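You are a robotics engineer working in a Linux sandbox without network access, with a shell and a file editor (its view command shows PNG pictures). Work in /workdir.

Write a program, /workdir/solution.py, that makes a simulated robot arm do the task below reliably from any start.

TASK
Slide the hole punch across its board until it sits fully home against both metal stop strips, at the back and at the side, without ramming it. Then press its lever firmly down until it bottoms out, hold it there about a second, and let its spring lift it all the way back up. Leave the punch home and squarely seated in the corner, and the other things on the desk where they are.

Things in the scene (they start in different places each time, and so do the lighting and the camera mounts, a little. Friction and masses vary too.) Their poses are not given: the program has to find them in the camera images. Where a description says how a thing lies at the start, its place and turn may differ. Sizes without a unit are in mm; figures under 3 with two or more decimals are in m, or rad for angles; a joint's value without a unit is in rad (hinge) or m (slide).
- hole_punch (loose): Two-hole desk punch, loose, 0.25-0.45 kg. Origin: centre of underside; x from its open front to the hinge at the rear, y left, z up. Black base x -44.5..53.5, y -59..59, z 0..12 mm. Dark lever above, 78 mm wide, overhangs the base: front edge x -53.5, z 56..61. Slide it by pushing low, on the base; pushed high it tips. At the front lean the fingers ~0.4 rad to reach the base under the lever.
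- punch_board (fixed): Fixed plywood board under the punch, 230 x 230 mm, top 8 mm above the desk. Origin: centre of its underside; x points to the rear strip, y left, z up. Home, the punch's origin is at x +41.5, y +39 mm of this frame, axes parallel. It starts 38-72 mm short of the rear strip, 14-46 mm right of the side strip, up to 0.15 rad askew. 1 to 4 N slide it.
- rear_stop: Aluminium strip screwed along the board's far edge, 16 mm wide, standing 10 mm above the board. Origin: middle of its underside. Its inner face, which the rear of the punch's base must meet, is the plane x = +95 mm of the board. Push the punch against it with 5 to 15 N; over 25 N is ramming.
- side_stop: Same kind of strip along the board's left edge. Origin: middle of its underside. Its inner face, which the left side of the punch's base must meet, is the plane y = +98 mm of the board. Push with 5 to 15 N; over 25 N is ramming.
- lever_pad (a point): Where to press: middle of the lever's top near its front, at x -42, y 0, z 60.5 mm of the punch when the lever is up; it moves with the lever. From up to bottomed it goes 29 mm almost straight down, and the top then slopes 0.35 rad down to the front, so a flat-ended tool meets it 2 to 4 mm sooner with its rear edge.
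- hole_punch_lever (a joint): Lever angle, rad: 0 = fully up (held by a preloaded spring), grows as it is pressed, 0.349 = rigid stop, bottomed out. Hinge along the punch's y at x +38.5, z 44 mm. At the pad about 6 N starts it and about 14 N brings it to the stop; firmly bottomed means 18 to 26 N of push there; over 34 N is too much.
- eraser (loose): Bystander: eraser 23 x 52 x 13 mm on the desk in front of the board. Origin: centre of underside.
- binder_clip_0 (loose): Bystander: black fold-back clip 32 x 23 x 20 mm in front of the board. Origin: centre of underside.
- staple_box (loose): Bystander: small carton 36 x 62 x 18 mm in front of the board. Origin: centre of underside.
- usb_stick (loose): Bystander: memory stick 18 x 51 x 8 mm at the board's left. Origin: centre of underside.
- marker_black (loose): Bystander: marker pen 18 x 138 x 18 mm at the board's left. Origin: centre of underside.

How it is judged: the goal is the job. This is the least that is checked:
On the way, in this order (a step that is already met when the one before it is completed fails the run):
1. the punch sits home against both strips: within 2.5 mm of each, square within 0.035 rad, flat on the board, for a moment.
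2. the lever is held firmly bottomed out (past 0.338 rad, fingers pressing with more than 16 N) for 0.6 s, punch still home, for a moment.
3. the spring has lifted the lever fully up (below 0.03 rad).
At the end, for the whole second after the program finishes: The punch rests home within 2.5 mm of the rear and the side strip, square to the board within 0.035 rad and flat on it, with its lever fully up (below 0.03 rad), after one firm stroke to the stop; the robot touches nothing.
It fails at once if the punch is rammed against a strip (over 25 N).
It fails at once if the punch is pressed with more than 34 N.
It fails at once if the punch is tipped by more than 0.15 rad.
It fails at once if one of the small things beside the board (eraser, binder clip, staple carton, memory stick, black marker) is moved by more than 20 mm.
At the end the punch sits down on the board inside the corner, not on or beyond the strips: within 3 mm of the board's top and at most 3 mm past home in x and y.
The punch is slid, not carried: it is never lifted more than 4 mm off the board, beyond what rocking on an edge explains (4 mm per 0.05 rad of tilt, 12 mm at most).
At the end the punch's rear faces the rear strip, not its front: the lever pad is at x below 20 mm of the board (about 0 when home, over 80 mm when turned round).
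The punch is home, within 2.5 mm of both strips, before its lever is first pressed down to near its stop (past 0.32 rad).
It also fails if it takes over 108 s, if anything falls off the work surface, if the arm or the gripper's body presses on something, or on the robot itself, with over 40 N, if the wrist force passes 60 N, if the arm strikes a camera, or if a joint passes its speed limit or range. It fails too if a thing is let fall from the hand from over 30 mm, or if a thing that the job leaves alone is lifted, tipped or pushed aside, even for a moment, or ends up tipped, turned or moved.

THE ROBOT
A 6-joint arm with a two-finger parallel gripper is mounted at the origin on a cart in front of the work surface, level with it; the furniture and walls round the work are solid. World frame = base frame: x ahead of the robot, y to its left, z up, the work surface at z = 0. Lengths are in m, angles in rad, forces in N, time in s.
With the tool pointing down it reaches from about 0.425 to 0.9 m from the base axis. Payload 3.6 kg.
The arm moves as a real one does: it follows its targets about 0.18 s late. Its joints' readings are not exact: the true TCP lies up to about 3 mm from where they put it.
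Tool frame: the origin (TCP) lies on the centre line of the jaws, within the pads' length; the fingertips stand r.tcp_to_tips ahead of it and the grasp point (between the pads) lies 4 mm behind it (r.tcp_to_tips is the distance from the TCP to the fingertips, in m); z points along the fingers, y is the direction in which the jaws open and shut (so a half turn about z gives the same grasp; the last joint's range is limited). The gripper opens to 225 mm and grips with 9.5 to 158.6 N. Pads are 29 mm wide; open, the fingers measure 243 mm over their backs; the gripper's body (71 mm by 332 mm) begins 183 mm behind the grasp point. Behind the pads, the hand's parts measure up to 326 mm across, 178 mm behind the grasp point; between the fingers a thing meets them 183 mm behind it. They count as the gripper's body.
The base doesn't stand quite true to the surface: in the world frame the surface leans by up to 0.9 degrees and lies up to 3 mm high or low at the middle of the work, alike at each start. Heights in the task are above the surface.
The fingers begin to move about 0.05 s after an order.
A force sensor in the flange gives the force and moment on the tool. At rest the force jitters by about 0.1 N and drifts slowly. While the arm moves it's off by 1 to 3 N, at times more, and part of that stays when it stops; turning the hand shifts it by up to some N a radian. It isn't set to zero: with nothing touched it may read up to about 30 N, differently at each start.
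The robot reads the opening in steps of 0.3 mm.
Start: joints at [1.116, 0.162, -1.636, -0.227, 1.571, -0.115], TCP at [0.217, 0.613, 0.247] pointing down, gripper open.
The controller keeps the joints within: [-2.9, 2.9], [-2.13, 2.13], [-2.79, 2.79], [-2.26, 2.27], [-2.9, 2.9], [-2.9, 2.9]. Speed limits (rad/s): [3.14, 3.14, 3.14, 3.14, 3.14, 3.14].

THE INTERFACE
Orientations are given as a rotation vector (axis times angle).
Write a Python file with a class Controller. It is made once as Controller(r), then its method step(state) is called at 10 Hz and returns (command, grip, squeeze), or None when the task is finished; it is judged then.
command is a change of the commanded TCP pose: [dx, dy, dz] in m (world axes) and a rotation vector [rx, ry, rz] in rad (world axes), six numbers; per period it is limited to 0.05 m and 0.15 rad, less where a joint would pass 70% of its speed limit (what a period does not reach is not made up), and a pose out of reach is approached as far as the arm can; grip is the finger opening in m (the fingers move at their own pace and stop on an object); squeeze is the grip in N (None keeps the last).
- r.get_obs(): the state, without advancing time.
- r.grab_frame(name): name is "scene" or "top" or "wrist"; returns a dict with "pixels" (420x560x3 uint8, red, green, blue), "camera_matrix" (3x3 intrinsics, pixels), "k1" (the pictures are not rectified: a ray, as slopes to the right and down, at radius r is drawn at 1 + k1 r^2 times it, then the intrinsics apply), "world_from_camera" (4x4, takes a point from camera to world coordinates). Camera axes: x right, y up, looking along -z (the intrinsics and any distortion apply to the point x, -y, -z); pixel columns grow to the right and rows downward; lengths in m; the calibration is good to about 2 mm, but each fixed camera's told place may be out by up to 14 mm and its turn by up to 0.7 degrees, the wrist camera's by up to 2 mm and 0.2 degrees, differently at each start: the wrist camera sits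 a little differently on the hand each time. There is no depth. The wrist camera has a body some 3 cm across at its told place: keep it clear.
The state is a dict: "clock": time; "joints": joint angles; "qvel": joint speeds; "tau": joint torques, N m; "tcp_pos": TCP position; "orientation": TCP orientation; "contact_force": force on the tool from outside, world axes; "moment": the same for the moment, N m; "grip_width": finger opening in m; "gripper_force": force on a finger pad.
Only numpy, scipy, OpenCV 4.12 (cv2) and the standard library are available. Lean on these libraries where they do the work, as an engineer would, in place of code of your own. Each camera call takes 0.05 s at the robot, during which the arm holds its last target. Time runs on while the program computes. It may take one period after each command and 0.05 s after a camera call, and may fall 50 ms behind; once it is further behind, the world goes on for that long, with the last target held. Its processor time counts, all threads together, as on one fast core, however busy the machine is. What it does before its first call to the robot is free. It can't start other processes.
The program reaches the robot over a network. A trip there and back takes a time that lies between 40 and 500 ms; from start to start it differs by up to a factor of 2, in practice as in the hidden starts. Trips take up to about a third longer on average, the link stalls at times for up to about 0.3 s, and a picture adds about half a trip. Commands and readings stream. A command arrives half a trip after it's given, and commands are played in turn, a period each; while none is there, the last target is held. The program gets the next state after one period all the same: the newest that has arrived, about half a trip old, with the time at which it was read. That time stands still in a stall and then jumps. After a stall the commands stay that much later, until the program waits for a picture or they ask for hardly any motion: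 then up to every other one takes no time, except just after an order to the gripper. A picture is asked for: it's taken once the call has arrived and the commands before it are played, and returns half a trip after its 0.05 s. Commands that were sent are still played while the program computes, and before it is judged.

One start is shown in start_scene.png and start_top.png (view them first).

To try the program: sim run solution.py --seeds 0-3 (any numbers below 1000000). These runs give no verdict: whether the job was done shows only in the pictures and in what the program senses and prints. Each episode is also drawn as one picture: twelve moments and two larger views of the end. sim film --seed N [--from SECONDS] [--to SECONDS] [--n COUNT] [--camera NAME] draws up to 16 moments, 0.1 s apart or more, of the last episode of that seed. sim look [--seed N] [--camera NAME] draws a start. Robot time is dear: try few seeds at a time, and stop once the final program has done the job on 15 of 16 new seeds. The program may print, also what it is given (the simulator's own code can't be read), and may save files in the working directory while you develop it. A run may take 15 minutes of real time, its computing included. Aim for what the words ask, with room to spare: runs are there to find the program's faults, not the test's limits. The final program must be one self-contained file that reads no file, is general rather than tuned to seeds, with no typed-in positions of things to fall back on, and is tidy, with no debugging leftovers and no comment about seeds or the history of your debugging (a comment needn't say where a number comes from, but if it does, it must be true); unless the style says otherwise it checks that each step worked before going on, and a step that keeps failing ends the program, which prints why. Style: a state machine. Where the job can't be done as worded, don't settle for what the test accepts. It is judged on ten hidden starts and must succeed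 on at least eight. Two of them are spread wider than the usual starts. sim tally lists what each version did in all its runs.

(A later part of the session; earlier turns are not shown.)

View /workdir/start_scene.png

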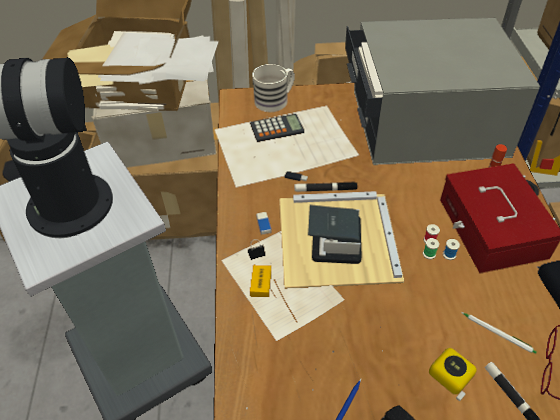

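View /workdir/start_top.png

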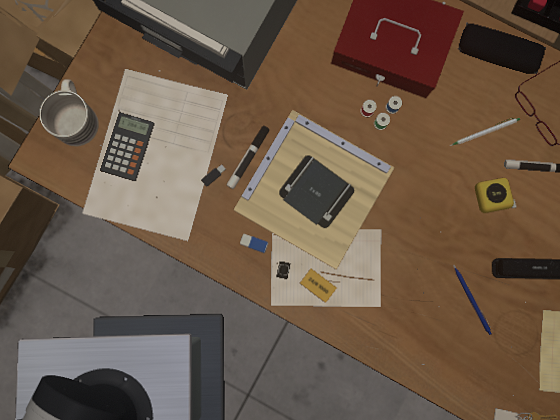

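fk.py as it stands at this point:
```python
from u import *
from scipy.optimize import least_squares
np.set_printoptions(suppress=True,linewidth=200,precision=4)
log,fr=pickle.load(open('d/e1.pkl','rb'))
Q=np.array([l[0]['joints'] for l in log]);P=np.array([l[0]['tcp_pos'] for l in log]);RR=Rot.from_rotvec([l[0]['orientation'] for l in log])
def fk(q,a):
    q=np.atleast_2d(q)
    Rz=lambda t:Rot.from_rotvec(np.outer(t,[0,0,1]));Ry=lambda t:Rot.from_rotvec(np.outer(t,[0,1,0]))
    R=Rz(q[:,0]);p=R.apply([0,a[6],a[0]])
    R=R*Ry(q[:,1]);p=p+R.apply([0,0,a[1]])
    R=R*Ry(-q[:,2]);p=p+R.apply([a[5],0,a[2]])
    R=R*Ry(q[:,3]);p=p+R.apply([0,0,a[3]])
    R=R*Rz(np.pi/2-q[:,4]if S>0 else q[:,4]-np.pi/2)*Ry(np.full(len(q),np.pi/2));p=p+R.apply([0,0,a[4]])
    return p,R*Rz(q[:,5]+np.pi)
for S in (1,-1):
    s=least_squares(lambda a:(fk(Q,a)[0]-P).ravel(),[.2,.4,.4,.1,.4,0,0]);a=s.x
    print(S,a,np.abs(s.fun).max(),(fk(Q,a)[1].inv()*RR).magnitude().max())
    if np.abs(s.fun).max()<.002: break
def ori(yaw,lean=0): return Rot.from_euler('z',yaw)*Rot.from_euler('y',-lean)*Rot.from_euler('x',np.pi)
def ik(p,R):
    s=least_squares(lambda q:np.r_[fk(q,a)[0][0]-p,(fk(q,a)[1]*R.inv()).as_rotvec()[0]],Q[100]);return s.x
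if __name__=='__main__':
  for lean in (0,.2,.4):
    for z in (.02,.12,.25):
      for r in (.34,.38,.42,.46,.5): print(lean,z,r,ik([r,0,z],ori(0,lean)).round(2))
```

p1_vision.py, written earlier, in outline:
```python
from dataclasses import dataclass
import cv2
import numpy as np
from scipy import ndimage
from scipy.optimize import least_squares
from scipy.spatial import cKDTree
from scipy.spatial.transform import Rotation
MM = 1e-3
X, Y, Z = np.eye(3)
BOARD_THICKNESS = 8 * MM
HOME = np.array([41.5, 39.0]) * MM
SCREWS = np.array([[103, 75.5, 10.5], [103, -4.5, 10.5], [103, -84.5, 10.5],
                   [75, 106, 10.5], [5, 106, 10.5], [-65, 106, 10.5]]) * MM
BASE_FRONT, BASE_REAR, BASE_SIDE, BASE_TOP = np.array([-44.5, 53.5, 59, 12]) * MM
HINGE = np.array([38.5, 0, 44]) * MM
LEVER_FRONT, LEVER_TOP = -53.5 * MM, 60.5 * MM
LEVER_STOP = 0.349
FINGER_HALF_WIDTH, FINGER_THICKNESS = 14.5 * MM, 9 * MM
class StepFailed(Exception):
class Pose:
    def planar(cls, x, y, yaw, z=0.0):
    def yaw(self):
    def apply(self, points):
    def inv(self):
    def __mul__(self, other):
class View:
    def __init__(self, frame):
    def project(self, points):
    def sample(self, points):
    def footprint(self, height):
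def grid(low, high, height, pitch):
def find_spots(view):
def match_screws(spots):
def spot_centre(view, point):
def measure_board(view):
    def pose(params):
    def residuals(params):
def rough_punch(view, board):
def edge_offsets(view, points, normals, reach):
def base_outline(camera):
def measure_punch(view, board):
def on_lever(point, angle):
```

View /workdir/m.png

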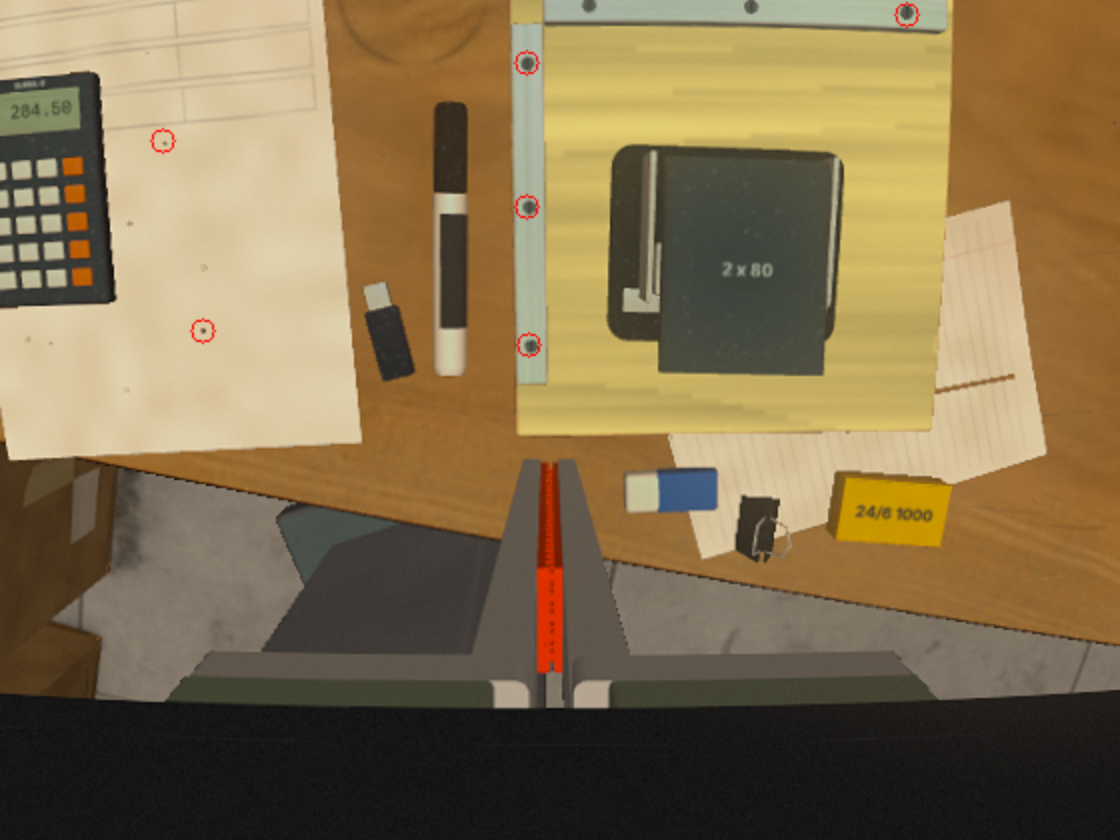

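```bash
cd /workdir; cat > jq.py <<'E'
import io,contextlib
with contextlib.redirect_stdout(io.StringIO()): from fk import *
np.set_printoptions(precision=2)
log,fr=pickle.load(open('d/e2.pkl','rb'))
q0=None
for i,(st,p,R,tag) in enumerate(log):
    if 57.5<st['clock']<65:
        q=ik(p,Rot.from_rotvec(R))
        if q0 is None:q0=q
        print('%.1f'%st['clock'],(q-q0)*1e3,(st['joints']-q0)*1e3,st['tau'].round(1))
log,fr=pickle.load(open('d/e1.pkl','rb'));q0=None
for i,(st,p,R) in enumerate(log):
    if 38.3<st['clock']<41:
        q=ik(p+[.0174,-.0133,.022],Rot.from_rotvec(R))
        if q0 is None:q0=q;m0=st['joints']
        print('%.1f'%st['clock'],(q-q0)*1e3,(st['joints']-m0)*1e3,st['tau'].round(1))
E
python jq.py
```

```text
57.6 [0. 0. 0. 0. 0. 0.] [ 0.91 -3.59  0.02  1.04 -0.84  0.85] [  9.4  -6.1  12.  -17.2  -0.6   1.5]
57.7 [ 0.02  0.3  -0.1  -0.4  -0.    0.02] [ 0.88 -3.28 -0.11  0.65 -0.81  0.86] [  9.5  -6.1  12.  -17.2  -0.6   1.5]
57.8 [ 0.04  0.6  -0.21 -0.8  -0.    0.04] [ 0.92 -3.04 -0.2   0.23 -0.81  0.86] [  9.6  -6.1  12.  -17.2  -0.6   1.6]
57.9 [ 0.05  0.9  -0.31 -1.21 -0.    0.05] [ 0.87 -2.71 -0.32 -0.13 -0.83  0.84] [  9.7  -6.1  12.  -17.2  -0.5   1.5]
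58.0 [ 0.07  1.2  -0.41 -1.61 -0.    0.07] [ 0.91 -2.42 -0.41 -0.61 -0.86  0.84] [  9.7  -6.1  12.  -17.2  -0.5   1.6]
58.1 [ 0.09  1.5  -0.51 -2.01 -0.    0.09] [ 0.94 -2.13 -0.55 -0.95 -0.8   0.82] [  9.8  -5.9  12.  -17.2  -0.6   1.6]
58.2 [ 0.11  1.8  -0.61 -2.41 -0.    0.11] [ 0.87 -1.88 -0.61 -1.34 -0.75  0.81] [  9.9  -5.3  12.  -17.2  -0.6   1.6]
58.3 [ 0.11  1.8  -0.61 -2.41 -0.    0.11] [ 0.91 -1.67 -0.74 -1.73 -0.79  0.87] [ 10.   -4.8  12.  -17.2  -0.5   1.6]
58.4 [ 0.11  1.8  -0.61 -2.41 -0.    0.11] [ 0.89 -1.46 -0.8  -2.17 -0.83  0.83] [ 10.1  -4.3  12.  -17.2  -0.5   1.6]
58.5 [ 0.11  1.8  -0.61 -2.41 -0.    0.11] [ 0.89 -1.25 -0.9  -2.52 -0.81  0.83] [ 10.1  -3.9  12.  -17.2  -0.6   1.6]
58.6 [ 0.11  1.8  -0.61 -2.41 -0.    0.11] [ 0.9  -1.19 -0.95 -2.7  -0.82  0.84] [ 10.1  -3.7  12.  -17.3  -0.6   1.6]
58.7 [ 0.11  1.8  -0.61 -2.41 -0.    0.11] [ 0.89 -1.1  -1.03 -2.8  -0.81  0.86] [ 10.1  -3.6  12.  -17.3  -0.6   1.6]
58.8 [ 0.11  1.8  -0.61 -2.41 -0.    0.11] [ 0.92 -1.15 -1.02 -2.78 -0.83  0.84] [ 10.1  -3.6  12.  -17.3  -0.6   1.6]
58.9 [ 0.11  1.8  -0.61 -2.41 -0.    0.11] [ 0.94 -1.15 -0.98 -2.8  -0.85  0.87] [ 10.1  -3.6  12.  -17.3  -0.5   1.6]
59.0 [ 0.11  1.8  -0.61 -2.41 -0.    0.11] [ 0.91 -1.17 -1.03 -2.79 -0.81  0.85] [ 10.1  -3.6  12.  -17.3  -0.5   1.6]
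59.1 [ 0.11  1.8  -0.61 -2.41 -0.    0.11] [ 0.9  -1.15 -0.99 -2.84 -0.81  0.87] [ 10.1  -3.6  12.  -17.3  -0.6   1.6]
59.2 [ 0.11  1.8  -0.61 -2.41 -0.    0.11] [ 0.88 -1.16 -1.   -2.8  -0.81  0.81] [ 10.1  -3.6  12.  -17.3  -0.5   1.6]
59.3 [ 0.11  1.8  -0.61 -2.41 -0.    0.11] [ 0.94 -1.14 -1.01 -2.82 -0.8   0.83] [ 10.1  -3.6  12.  -17.3  -0.6   1.6]
59.4 [ 0.11  1.8  -0.61 -2.41 -0.    0.11] [ 0.94 -1.16 -1.01 -2.79 -0.77  0.86] [ 10.1  -3.6  12.  -17.3  -0.6   1.6]
59.5 [ 0.11  1.8  -0.61 -2.41 -0.    0.11] [ 0.92 -1.15 -0.99 -2.79 -0.84  0.82] [ 10.1  -3.6  12.  -17.3  -0.6   1.6]
59.6 [ 0.11  1.8  -0.61 -2.41 -0.    0.11] [ 0.9  -1.17 -1.01 -2.79 -0.82  0.83] [ 10.1  -3.6  12.  -17.3  -0.6   1.6]
59.7 [ 0.11  1.8  -0.61 -2.41 -0.    0.11] [ 0.93 -1.14 -1.02 -2.82 -0.77  0.83] [ 10.1  -3.6  12.  -17.3  -0.6   1.6]
59.8 [ 0.11  1.8  -0.61 -2.41 -0.    0.11] [ 0.9  -1.15 -0.97 -2.78 -0.82  0.86] [ 10.1  -3.6  12.  -17.3  -0.5   1.6]
59.9 [ 0.1   1.64 -0.56 -2.2  -0.    0.1 ] [ 0.86 -1.11 -1.02 -2.81 -0.79  0.83] [ 10.1  -3.6  12.  -17.3  -0.5   1.6]
60.0 [ 0.07  1.17 -0.4  -1.57 -0.    0.07] [ 0.93 -1.15 -1.02 -2.78 -0.84  0.87] [ 10.1  -3.6  12.  -17.3  -0.6   1.6]
60.1 [ 0.02  0.4  -0.14 -0.53 -0.    0.02] [ 0.91 -1.14 -1.   -2.77 -0.78  0.88] [ 10.1  -3.9  12.  -17.2  -0.6   1.6]
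60.2 [-0.04 -0.68  0.24  0.92 -0.   -0.04] [ 0.88 -1.16 -1.06 -2.73 -0.8   0.84] [ 10.   -5.4  12.2 -16.9  -0.6   1.6]
60.3 [-0.12 -2.05  0.72  2.77  0.   -0.12] [ 0.89 -1.13 -0.98 -2.79 -0.81  0.82] [  9.9  -8.6  12.8 -16.   -0.5   1.6]
60.4 [-0.21 -3.7   1.32  5.02  0.   -0.21] [ 0.91 -1.13 -0.97 -2.79 -0.8   0.88] [  9.7 -13.8  13.6 -14.6  -0.6   1.6]
60.5 [-0.31 -5.61  2.03  7.64  0.   -0.31] [ 0.87 -1.14 -1.02 -2.8  -0.79  0.87] [  9.4 -20.9  14.8 -12.4  -0.6   1.5]
60.6 [-0.42 -7.77  2.86 10.63  0.   -0.42] [ 0.89 -1.16 -0.98 -2.81 -0.8   0.86] [  9.  -29.8  16.4  -9.7  -0.6   1.5]
60.7 [ -0.53 -10.15   3.8   13.96   0.    -0.53] [ 0.92 -1.14 -1.   -2.77 -0.8   0.84] [  8.6 -40.5  18.3  -6.3  -0.5   1.5]
60.8 [ -0.64 -12.74   4.87  17.61   0.    -0.64] [ 0.9  -1.15 -1.01 -2.73 -0.85  0.82] [  8.1 -52.9  20.7  -3.   -0.5   1.4]
60.9 [ -0.74 -15.51   6.07  21.57   0.    -0.74] [ 0.92 -1.69 -0.96 -1.58 -0.76  0.89] [  7.7 -55.9  23.4  -0.9  -0.6   1.4]
61.0 [ -0.84 -18.43   7.39  25.81   0.    -0.84] [ 0.88 -3.46 -0.88  0.59 -0.78  0.84] [  7.2 -57.3  26.6   0.4  -0.6   1.4]
61.1 [ -0.93 -21.48   8.82  30.3    0.    -0.93] [ 0.89 -5.8  -0.88  3.25 -0.92  0.87] [  6.7 -56.4  30.2   1.4  -0.6   1.3]
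61.2 [ -1.   -24.63  10.38  35.01   0.    -1.  ] [ 0.87 -8.43 -0.83  6.53 -1.09  0.9 ] [  6.2 -55.9  34.2   2.   -0.5   1.3]
61.3 [ -1.06 -27.86  12.05  39.91   0.    -1.06] [  0.83 -11.28   0.17  10.53  -1.11   0.86] [  5.8 -56.1  32.6   1.9  -0.6   1.2]
61.4 [ -1.1  -31.14  13.84  44.97   0.    -1.1 ] [  0.85 -14.22   1.54  14.92  -1.16   0.86] [  5.4 -56.3  33.    1.8  -0.6   1.2]
61.5 [ -1.11 -34.43  15.72  50.15   0.    -1.11] [  0.89 -17.24   2.94  19.55  -1.4    0.9 ] [  5.1 -56.5  33.4   1.7  -0.4   1.2]
61.6 [ -1.11 -37.72  17.69  55.42   0.    -1.11] [  0.87 -20.37   4.52  24.32  -1.59   0.86] [  4.9 -56.6  33.6   1.6  -0.3   1.1]
61.7 [ -1.08 -40.98  19.75  60.73   0.    -1.08] [  0.83 -23.51   6.14  29.3   -1.71   0.89] [  4.7 -56.8  34.    1.5  -0.2   1.1]
61.8 [ -1.02 -44.19  21.87  66.06   0.    -1.02] [  0.82 -26.75   7.89  34.54  -1.76   0.88] [  4.7 -57.   34.4   1.4  -0.2   1.1]
61.9 [ -0.95 -47.31  24.05  71.36   0.    -0.95] [  0.84 -30.     9.7   39.74  -1.84   0.9 ] [  4.7 -57.1  34.8   1.2  -0.    1.1]
62.0 [ -0.85 -50.34  26.26  76.61   0.    -0.85] [  0.83 -33.2   11.48  45.29  -2.28   0.88] [  4.9 -57.5  35.7   0.8   0.1   1.1]
62.1 [ -0.73 -53.26  28.49  81.75   0.    -0.73] [  0.83 -36.37  13.47  50.69  -2.39   0.87] [  5.2 -57.7  36.    0.7   0.1   1.1]
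62.2 [ -0.59 -56.04  30.73  86.77   0.    -0.59] [  0.84 -39.49  15.49  56.1   -2.51   0.87] [  5.6 -57.8  36.5   0.6   0.2   1.1]
62.3 [ -0.43 -58.68  32.94  91.62   0.    -0.43] [  0.84 -42.56  17.58  61.48  -2.55   0.84] [  6.  -58.   36.9   0.4   0.2   1.2]
62.4 [ -0.26 -61.16  35.11  96.28   0.    -0.26] [  0.79 -45.49  19.67  66.75  -2.62   0.87] [  6.6 -58.2  37.4   0.2   0.2   1.2]
62.5 [ -0.08 -63.48  37.23 100.7    0.    -0.08] [  0.81 -48.3   21.77  72.01  -2.62   0.86] [  7.2 -58.4  37.9   0.    0.2   1.3]
62.6 [  0.1  -65.62  39.26 104.88   0.     0.1 ] [  0.85 -50.97  23.83  77.06  -2.67   0.88] [  7.9 -58.6  38.4  -0.2   0.2   1.3]
62.7 [  0.29 -67.57  41.2  108.78   0.     0.29] [  0.84 -53.52  25.98  81.94  -2.63   0.87] [  8.7 -58.8  38.7  -0.3   0.3   1.4]
62.8 [  0.47 -69.35  43.02 112.37   0.     0.47] [  0.83 -55.89  28.02  86.7   -2.61   0.86] [  9.5 -59.   39.3  -0.5   0.3   1.5]
62.9 [  0.65 -70.94  44.7  115.64   0.     0.65] [  0.81 -58.12  30.    91.13  -2.55   0.85] [ 10.3 -59.1  39.7  -0.7   0.3   1.5]
63.0 [  0.81 -72.34  46.22 118.56   0.     0.81] [  0.83 -60.15  31.88  95.3   -2.56   0.88] [ 11.1 -59.3  40.1  -0.9   0.2   1.6]
63.1 [  0.97 -73.55  47.58 121.13   0.     0.97] [  0.84 -62.03  33.69  99.19  -2.57   0.87] [ 11.9 -59.5  40.5  -1.    0.2   1.7]
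63.2 [  1.1  -74.58  48.75 123.33   0.     1.1 ] [  0.82 -63.7   35.38 102.75  -2.56   0.9 ] [ 12.7 -59.6  40.8  -1.2   0.2   1.8]
63.3 [  1.22 -75.41  49.73 125.14   0.     1.22] [  0.92 -65.2   36.89 106.02  -2.51   0.88] [ 13.4 -59.8  41.3  -1.4   0.2   1.9]
63.4 [  1.31 -76.06  50.5  126.56   0.     1.31] [  0.86 -66.51  38.29 108.91  -2.49   0.84] [ 14.1 -60.   41.5  -1.5   0.3   1.9]
63.5 [  1.38 -76.53  51.06 127.58   0.     1.38] [  0.89 -67.61  39.44 111.47  -2.49   0.89] [ 14.7 -60.1  41.9  -1.7   0.3   2. ]
63.6 [  1.42 -76.8   51.39 128.2    0.     1.42] [  0.9  -68.56  40.46 113.66  -2.45   0.91] [ 15.1 -60.3  42.3  -1.8   0.2   2. ]
63.7 [  1.43 -76.9   51.51 128.4    0.     1.43] [  0.87 -69.3   41.28 115.46  -2.44   0.9 ] [ 15.5 -60.4  42.6  -2.    0.2   2.1]
63.8 [  0.66 -79.94  52.16 132.1    0.     0.66] [  0.85 -69.89  41.88 116.92  -2.47   0.88] [ 15.8 -60.5  42.9  -2.2   0.2   2.1]
63.9 [ -1.62 -88.83  54.14 142.97   0.    -1.62] [  0.86 -70.24  42.29 117.78  -2.48   0.86] [ 16.  -60.6  43.   -2.2   0.2   2.1]
64.0 [  -5.26 -102.85   57.46  160.31    0.     -5.26] [  0.84 -70.65  42.59 118.63  -2.46   0.87] [ 14.8 -61.5  43.2  -2.1   0.3   2.1]
64.1 [ -10.04 -120.87   62.11  182.99    0.    -10.04] [  0.86 -72.75  43.09 121.38  -2.5    0.85] [  9.5 -64.   44.2  -1.7   0.3   1.8]
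64.2 [ -15.66 -141.5    67.97  209.47    0.    -15.66] [  0.92 -80.02  45.93 131.89  -2.36   0.85] [ -3.  -65.4  46.5  -2.9   1.    1. ]
64.3 [ -21.75 -163.18   74.79  237.97   -0.    -21.75] [  0.48 -92.73  49.93 148.75  -2.36   0.84] [-14.5 -66.8  50.   -4.2   1.6  -0.7]
64.4 [ -27.9  -184.36   82.14  266.5    -0.    -27.9 ] [  -3.48 -109.76   55.83  168.71   -1.85   -0.92] [-14.  -65.3  49.6  -3.7   1.6  -2. ]
64.5 [ -33.69 -203.63   89.47  293.1    -0.    -33.69] [  -9.39 -129.54   62.3   192.78   -0.83   -8.36] [-13.7 -64.2  50.2  -3.7   1.7  -1.9]
64.6 [ -38.7  -219.8    96.12  315.92   -0.    -38.7 ] [ -16.12 -150.69   69.19  219.73   -0.41  -15.38] [-13.5 -62.8  50.9  -3.7   1.7  -1.9]
64.7 [ -42.58 -231.98  101.44  333.42   -0.    -42.58] [ -22.87 -171.99   76.53  247.76   -0.08  -22.16] [-13.4 -61.3  51.4  -3.8   1.7  -1.9]
64.8 [ -45.03 -239.52  104.88  344.4    -0.    -45.03] [ -29.2  -192.06   83.94  274.93    0.12  -28.57] [-13.4 -59.8  51.8  -3.9   1.7  -1.9]
64.9 [ -45.87 -242.08  106.07  348.15   -0.    -45.87] [ -34.84 -209.8    90.95  299.59    0.26  -34.29] [-13.2 -58.3  52.1  -4.1   1.7  -1.9]
38.4 [0. 0. 0. 0. 0. 0.] [0. 0. 0. 0. 0. 0.] [ 12.5 -21.1  18.1 -15.5  -1.9  -1.6]
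39.4 [-0.   -1.46  0.65  2.11 -0.   -0.  ] [ 0.31  0.02 -0.    0.04  0.03 -0.04] [ 12.6 -21.1  18.1 -15.5  -1.9  -1.6]
39.5 [-0.   -5.79  2.59  8.38  0.   -0.  ] [ 0.31  0.01  0.06  0.03 -0.01 -0.06] [ 12.6 -21.1  18.1 -15.5  -1.9  -1.6]
39.6 [ -0.   -12.84   5.82  18.66  -0.    -0.  ] [0.31 0.01 0.03 0.04 0.   0.01] [ 12.6 -25.6  19.  -14.4  -1.9  -1.6]
39.7 [ -0.   -22.35  10.34  32.69  -0.    -0.  ] [ 0.28  0.01  0.01  0.05  0.02 -0.04] [ 12.2 -45.5  23.1  -9.1  -1.9  -1.6]
39.8 [ -0.   -33.99  16.12  50.11  -0.    -0.  ] [ 0.27 -0.01  0.01  1.82  0.02 -0.04] [ 11.9 -81.6  32.5  -3.3  -1.9  -1.6]
39.9 [ -0.   -47.35  23.11  70.46  -0.    -0.  ] [ 0.27 -4.93  0.02 12.4   0.   -0.02] [ 11.6 -79.6  48.2  -4.2  -1.9  -1.6]
40.0 [ -0.   -62.    31.24  93.24  -0.    -0.  ] [  0.26 -14.36   4.23  25.77   0.01  -0.03] [ 11.3 -78.8  47.2  -4.1  -1.9  -1.6]
40.1 [  0.   -77.46  40.38 117.85   0.     0.  ] [  0.3  -26.11  11.54  41.55  -0.01  -0.04] [ 10.9 -77.6  46.9  -3.7  -2.   -1.6]
40.2 [  0.   -93.27  50.38 143.65   0.     0.  ] [  0.26 -38.95  19.54  60.34   0.01  -0.03] [ 10.6 -77.3  47.6  -3.7  -1.9  -1.6]
40.3 [   0.   -108.98   61.01  170.      0.      0.  ] [  0.32 -52.6   28.11  81.45   0.    -0.05] [ 10.3 -76.9  48.2  -3.7  -2.   -1.6]
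40.4 [   0.   -124.18   72.03  196.22    0.      0.  ] [  0.29 -66.85  37.42 104.39  -0.01  -0.02] [ 10.  -76.5  48.8  -3.7  -1.9  -1.6]
40.5 [   0.   -138.51   83.15  221.66    0.      0.  ] [  0.3  -81.43  47.47 128.65  -0.03  -0.03] [  9.7 -76.   49.5  -3.7  -1.9  -1.6]
40.6 [   0.   -151.68   94.03  245.71    0.      0.  ] [  0.38 -95.87  58.04 153.61   0.01  -0.03] [  9.4 -75.4  50.   -3.7  -2.   -1.6]
40.7 [   0.   -163.43  104.35  267.79    0.      0.  ] [   0.25 -110.02   69.09  178.69   -0.     -0.05] [  9.  -74.8  50.6  -3.7  -1.9  -1.6]
40.8 [  -0.   -173.6   113.78  287.38   -0.     -0.  ] [   0.27 -123.43   80.24  203.3     0.01   -0.03] [  8.7 -74.2  51.   -3.8  -2.   -1.6]
40.9 [  -0.   -182.04  122.    304.04   -0.     -0.  ] [   0.31 -135.98   91.26  226.8    -0.01   -0.05] [  8.4 -73.6  51.4  -3.8  -2.   -1.6]
41.0 [  -0.   -188.68  128.71  317.39   -0.     -0.  ] [   0.3  -147.33  101.81  248.69    0.     -0.03] [  8.1 -73.1  51.8  -3.9  -1.9  -1.6]
```

```bash
cd /workdir; cat > tf.py <<'E'
from p1_vision import *
import pickle,glob
np.set_printoptions(suppress=True,linewidth=200,precision=2)
ims=[]
for n in sorted(glob.glob('d/v_*.pkl')):
    top,w,st=pickle.load(open(n,'rb'));v=View(w)
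    T=Pose(st['tcp_pos'],Rotation.from_rotvec(st['orientation']))
    print((T.inv()*v.pose).pos*1e3,st['grip_width'],end=' ')
    P=grid((-.09,-.02),(.02,.02),0,.0002); Q=np.dstack([P[...,0]*0+.0145,P[...,1],P[...,0]])
    px=v.project(T.apply(Q)).astype(np.float32); im=cv2.remap(v.rgb,px,None,cv2.INTER_LINEAR)
    red=np.clip((im[...,0]-2*im[...,1]-0)/(im[...,0]+10)/.3,0,1)
    z=P[:,0,0]*1e3;y=P[0,:,1]*1e3
    print([round(float((red[(z>a)&(z<a+15)]*y).sum()/red[(z>a)&(z<a+15)].sum()),2) for a in (-15,-30,-45,-60)], z[red.sum(1)>8].max())
    ims.append(im[::-1])
cv2.imwrite('m.png',cv2.resize(np.hstack(ims),None,fx=1.5,fy=1.5)[...,::-1])
E
python tf.py
```

View /workdir/m.png

```text
[  86.66   -1.25 -285.19] 0.000554 [-1.34, -1.24, -1.2, -1.15] 0.8000000000026042
[  86.72   -1.2  -285.19] 0.000554 [0.5, 0.65, 0.6, 0.62] 2.581268532253489e-12
[  86.69   -1.2  -285.14] 0.000554 [0.22, 0.23, 0.29, 0.26] 5.800000000002747
[  86.65   -1.24 -285.14] 0.000554 [0.03, 0.03, 0.13, 0.15] 3.6000000000026846
[  86.7    -1.17 -285.14] 0.000554 [0.77, 0.8, 0.86, 0.84] 11.80000000000292
[  86.66   -1.17 -285.15] 0.000554 [0.61, 0.7, 0.78, 0.78] 1.600000000002627
[ WARN:0@0.731] global loadsave.cpp:1063 imwrite_ Unsupported depth image for selected encoder is fallbacked to CV_8U.
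```

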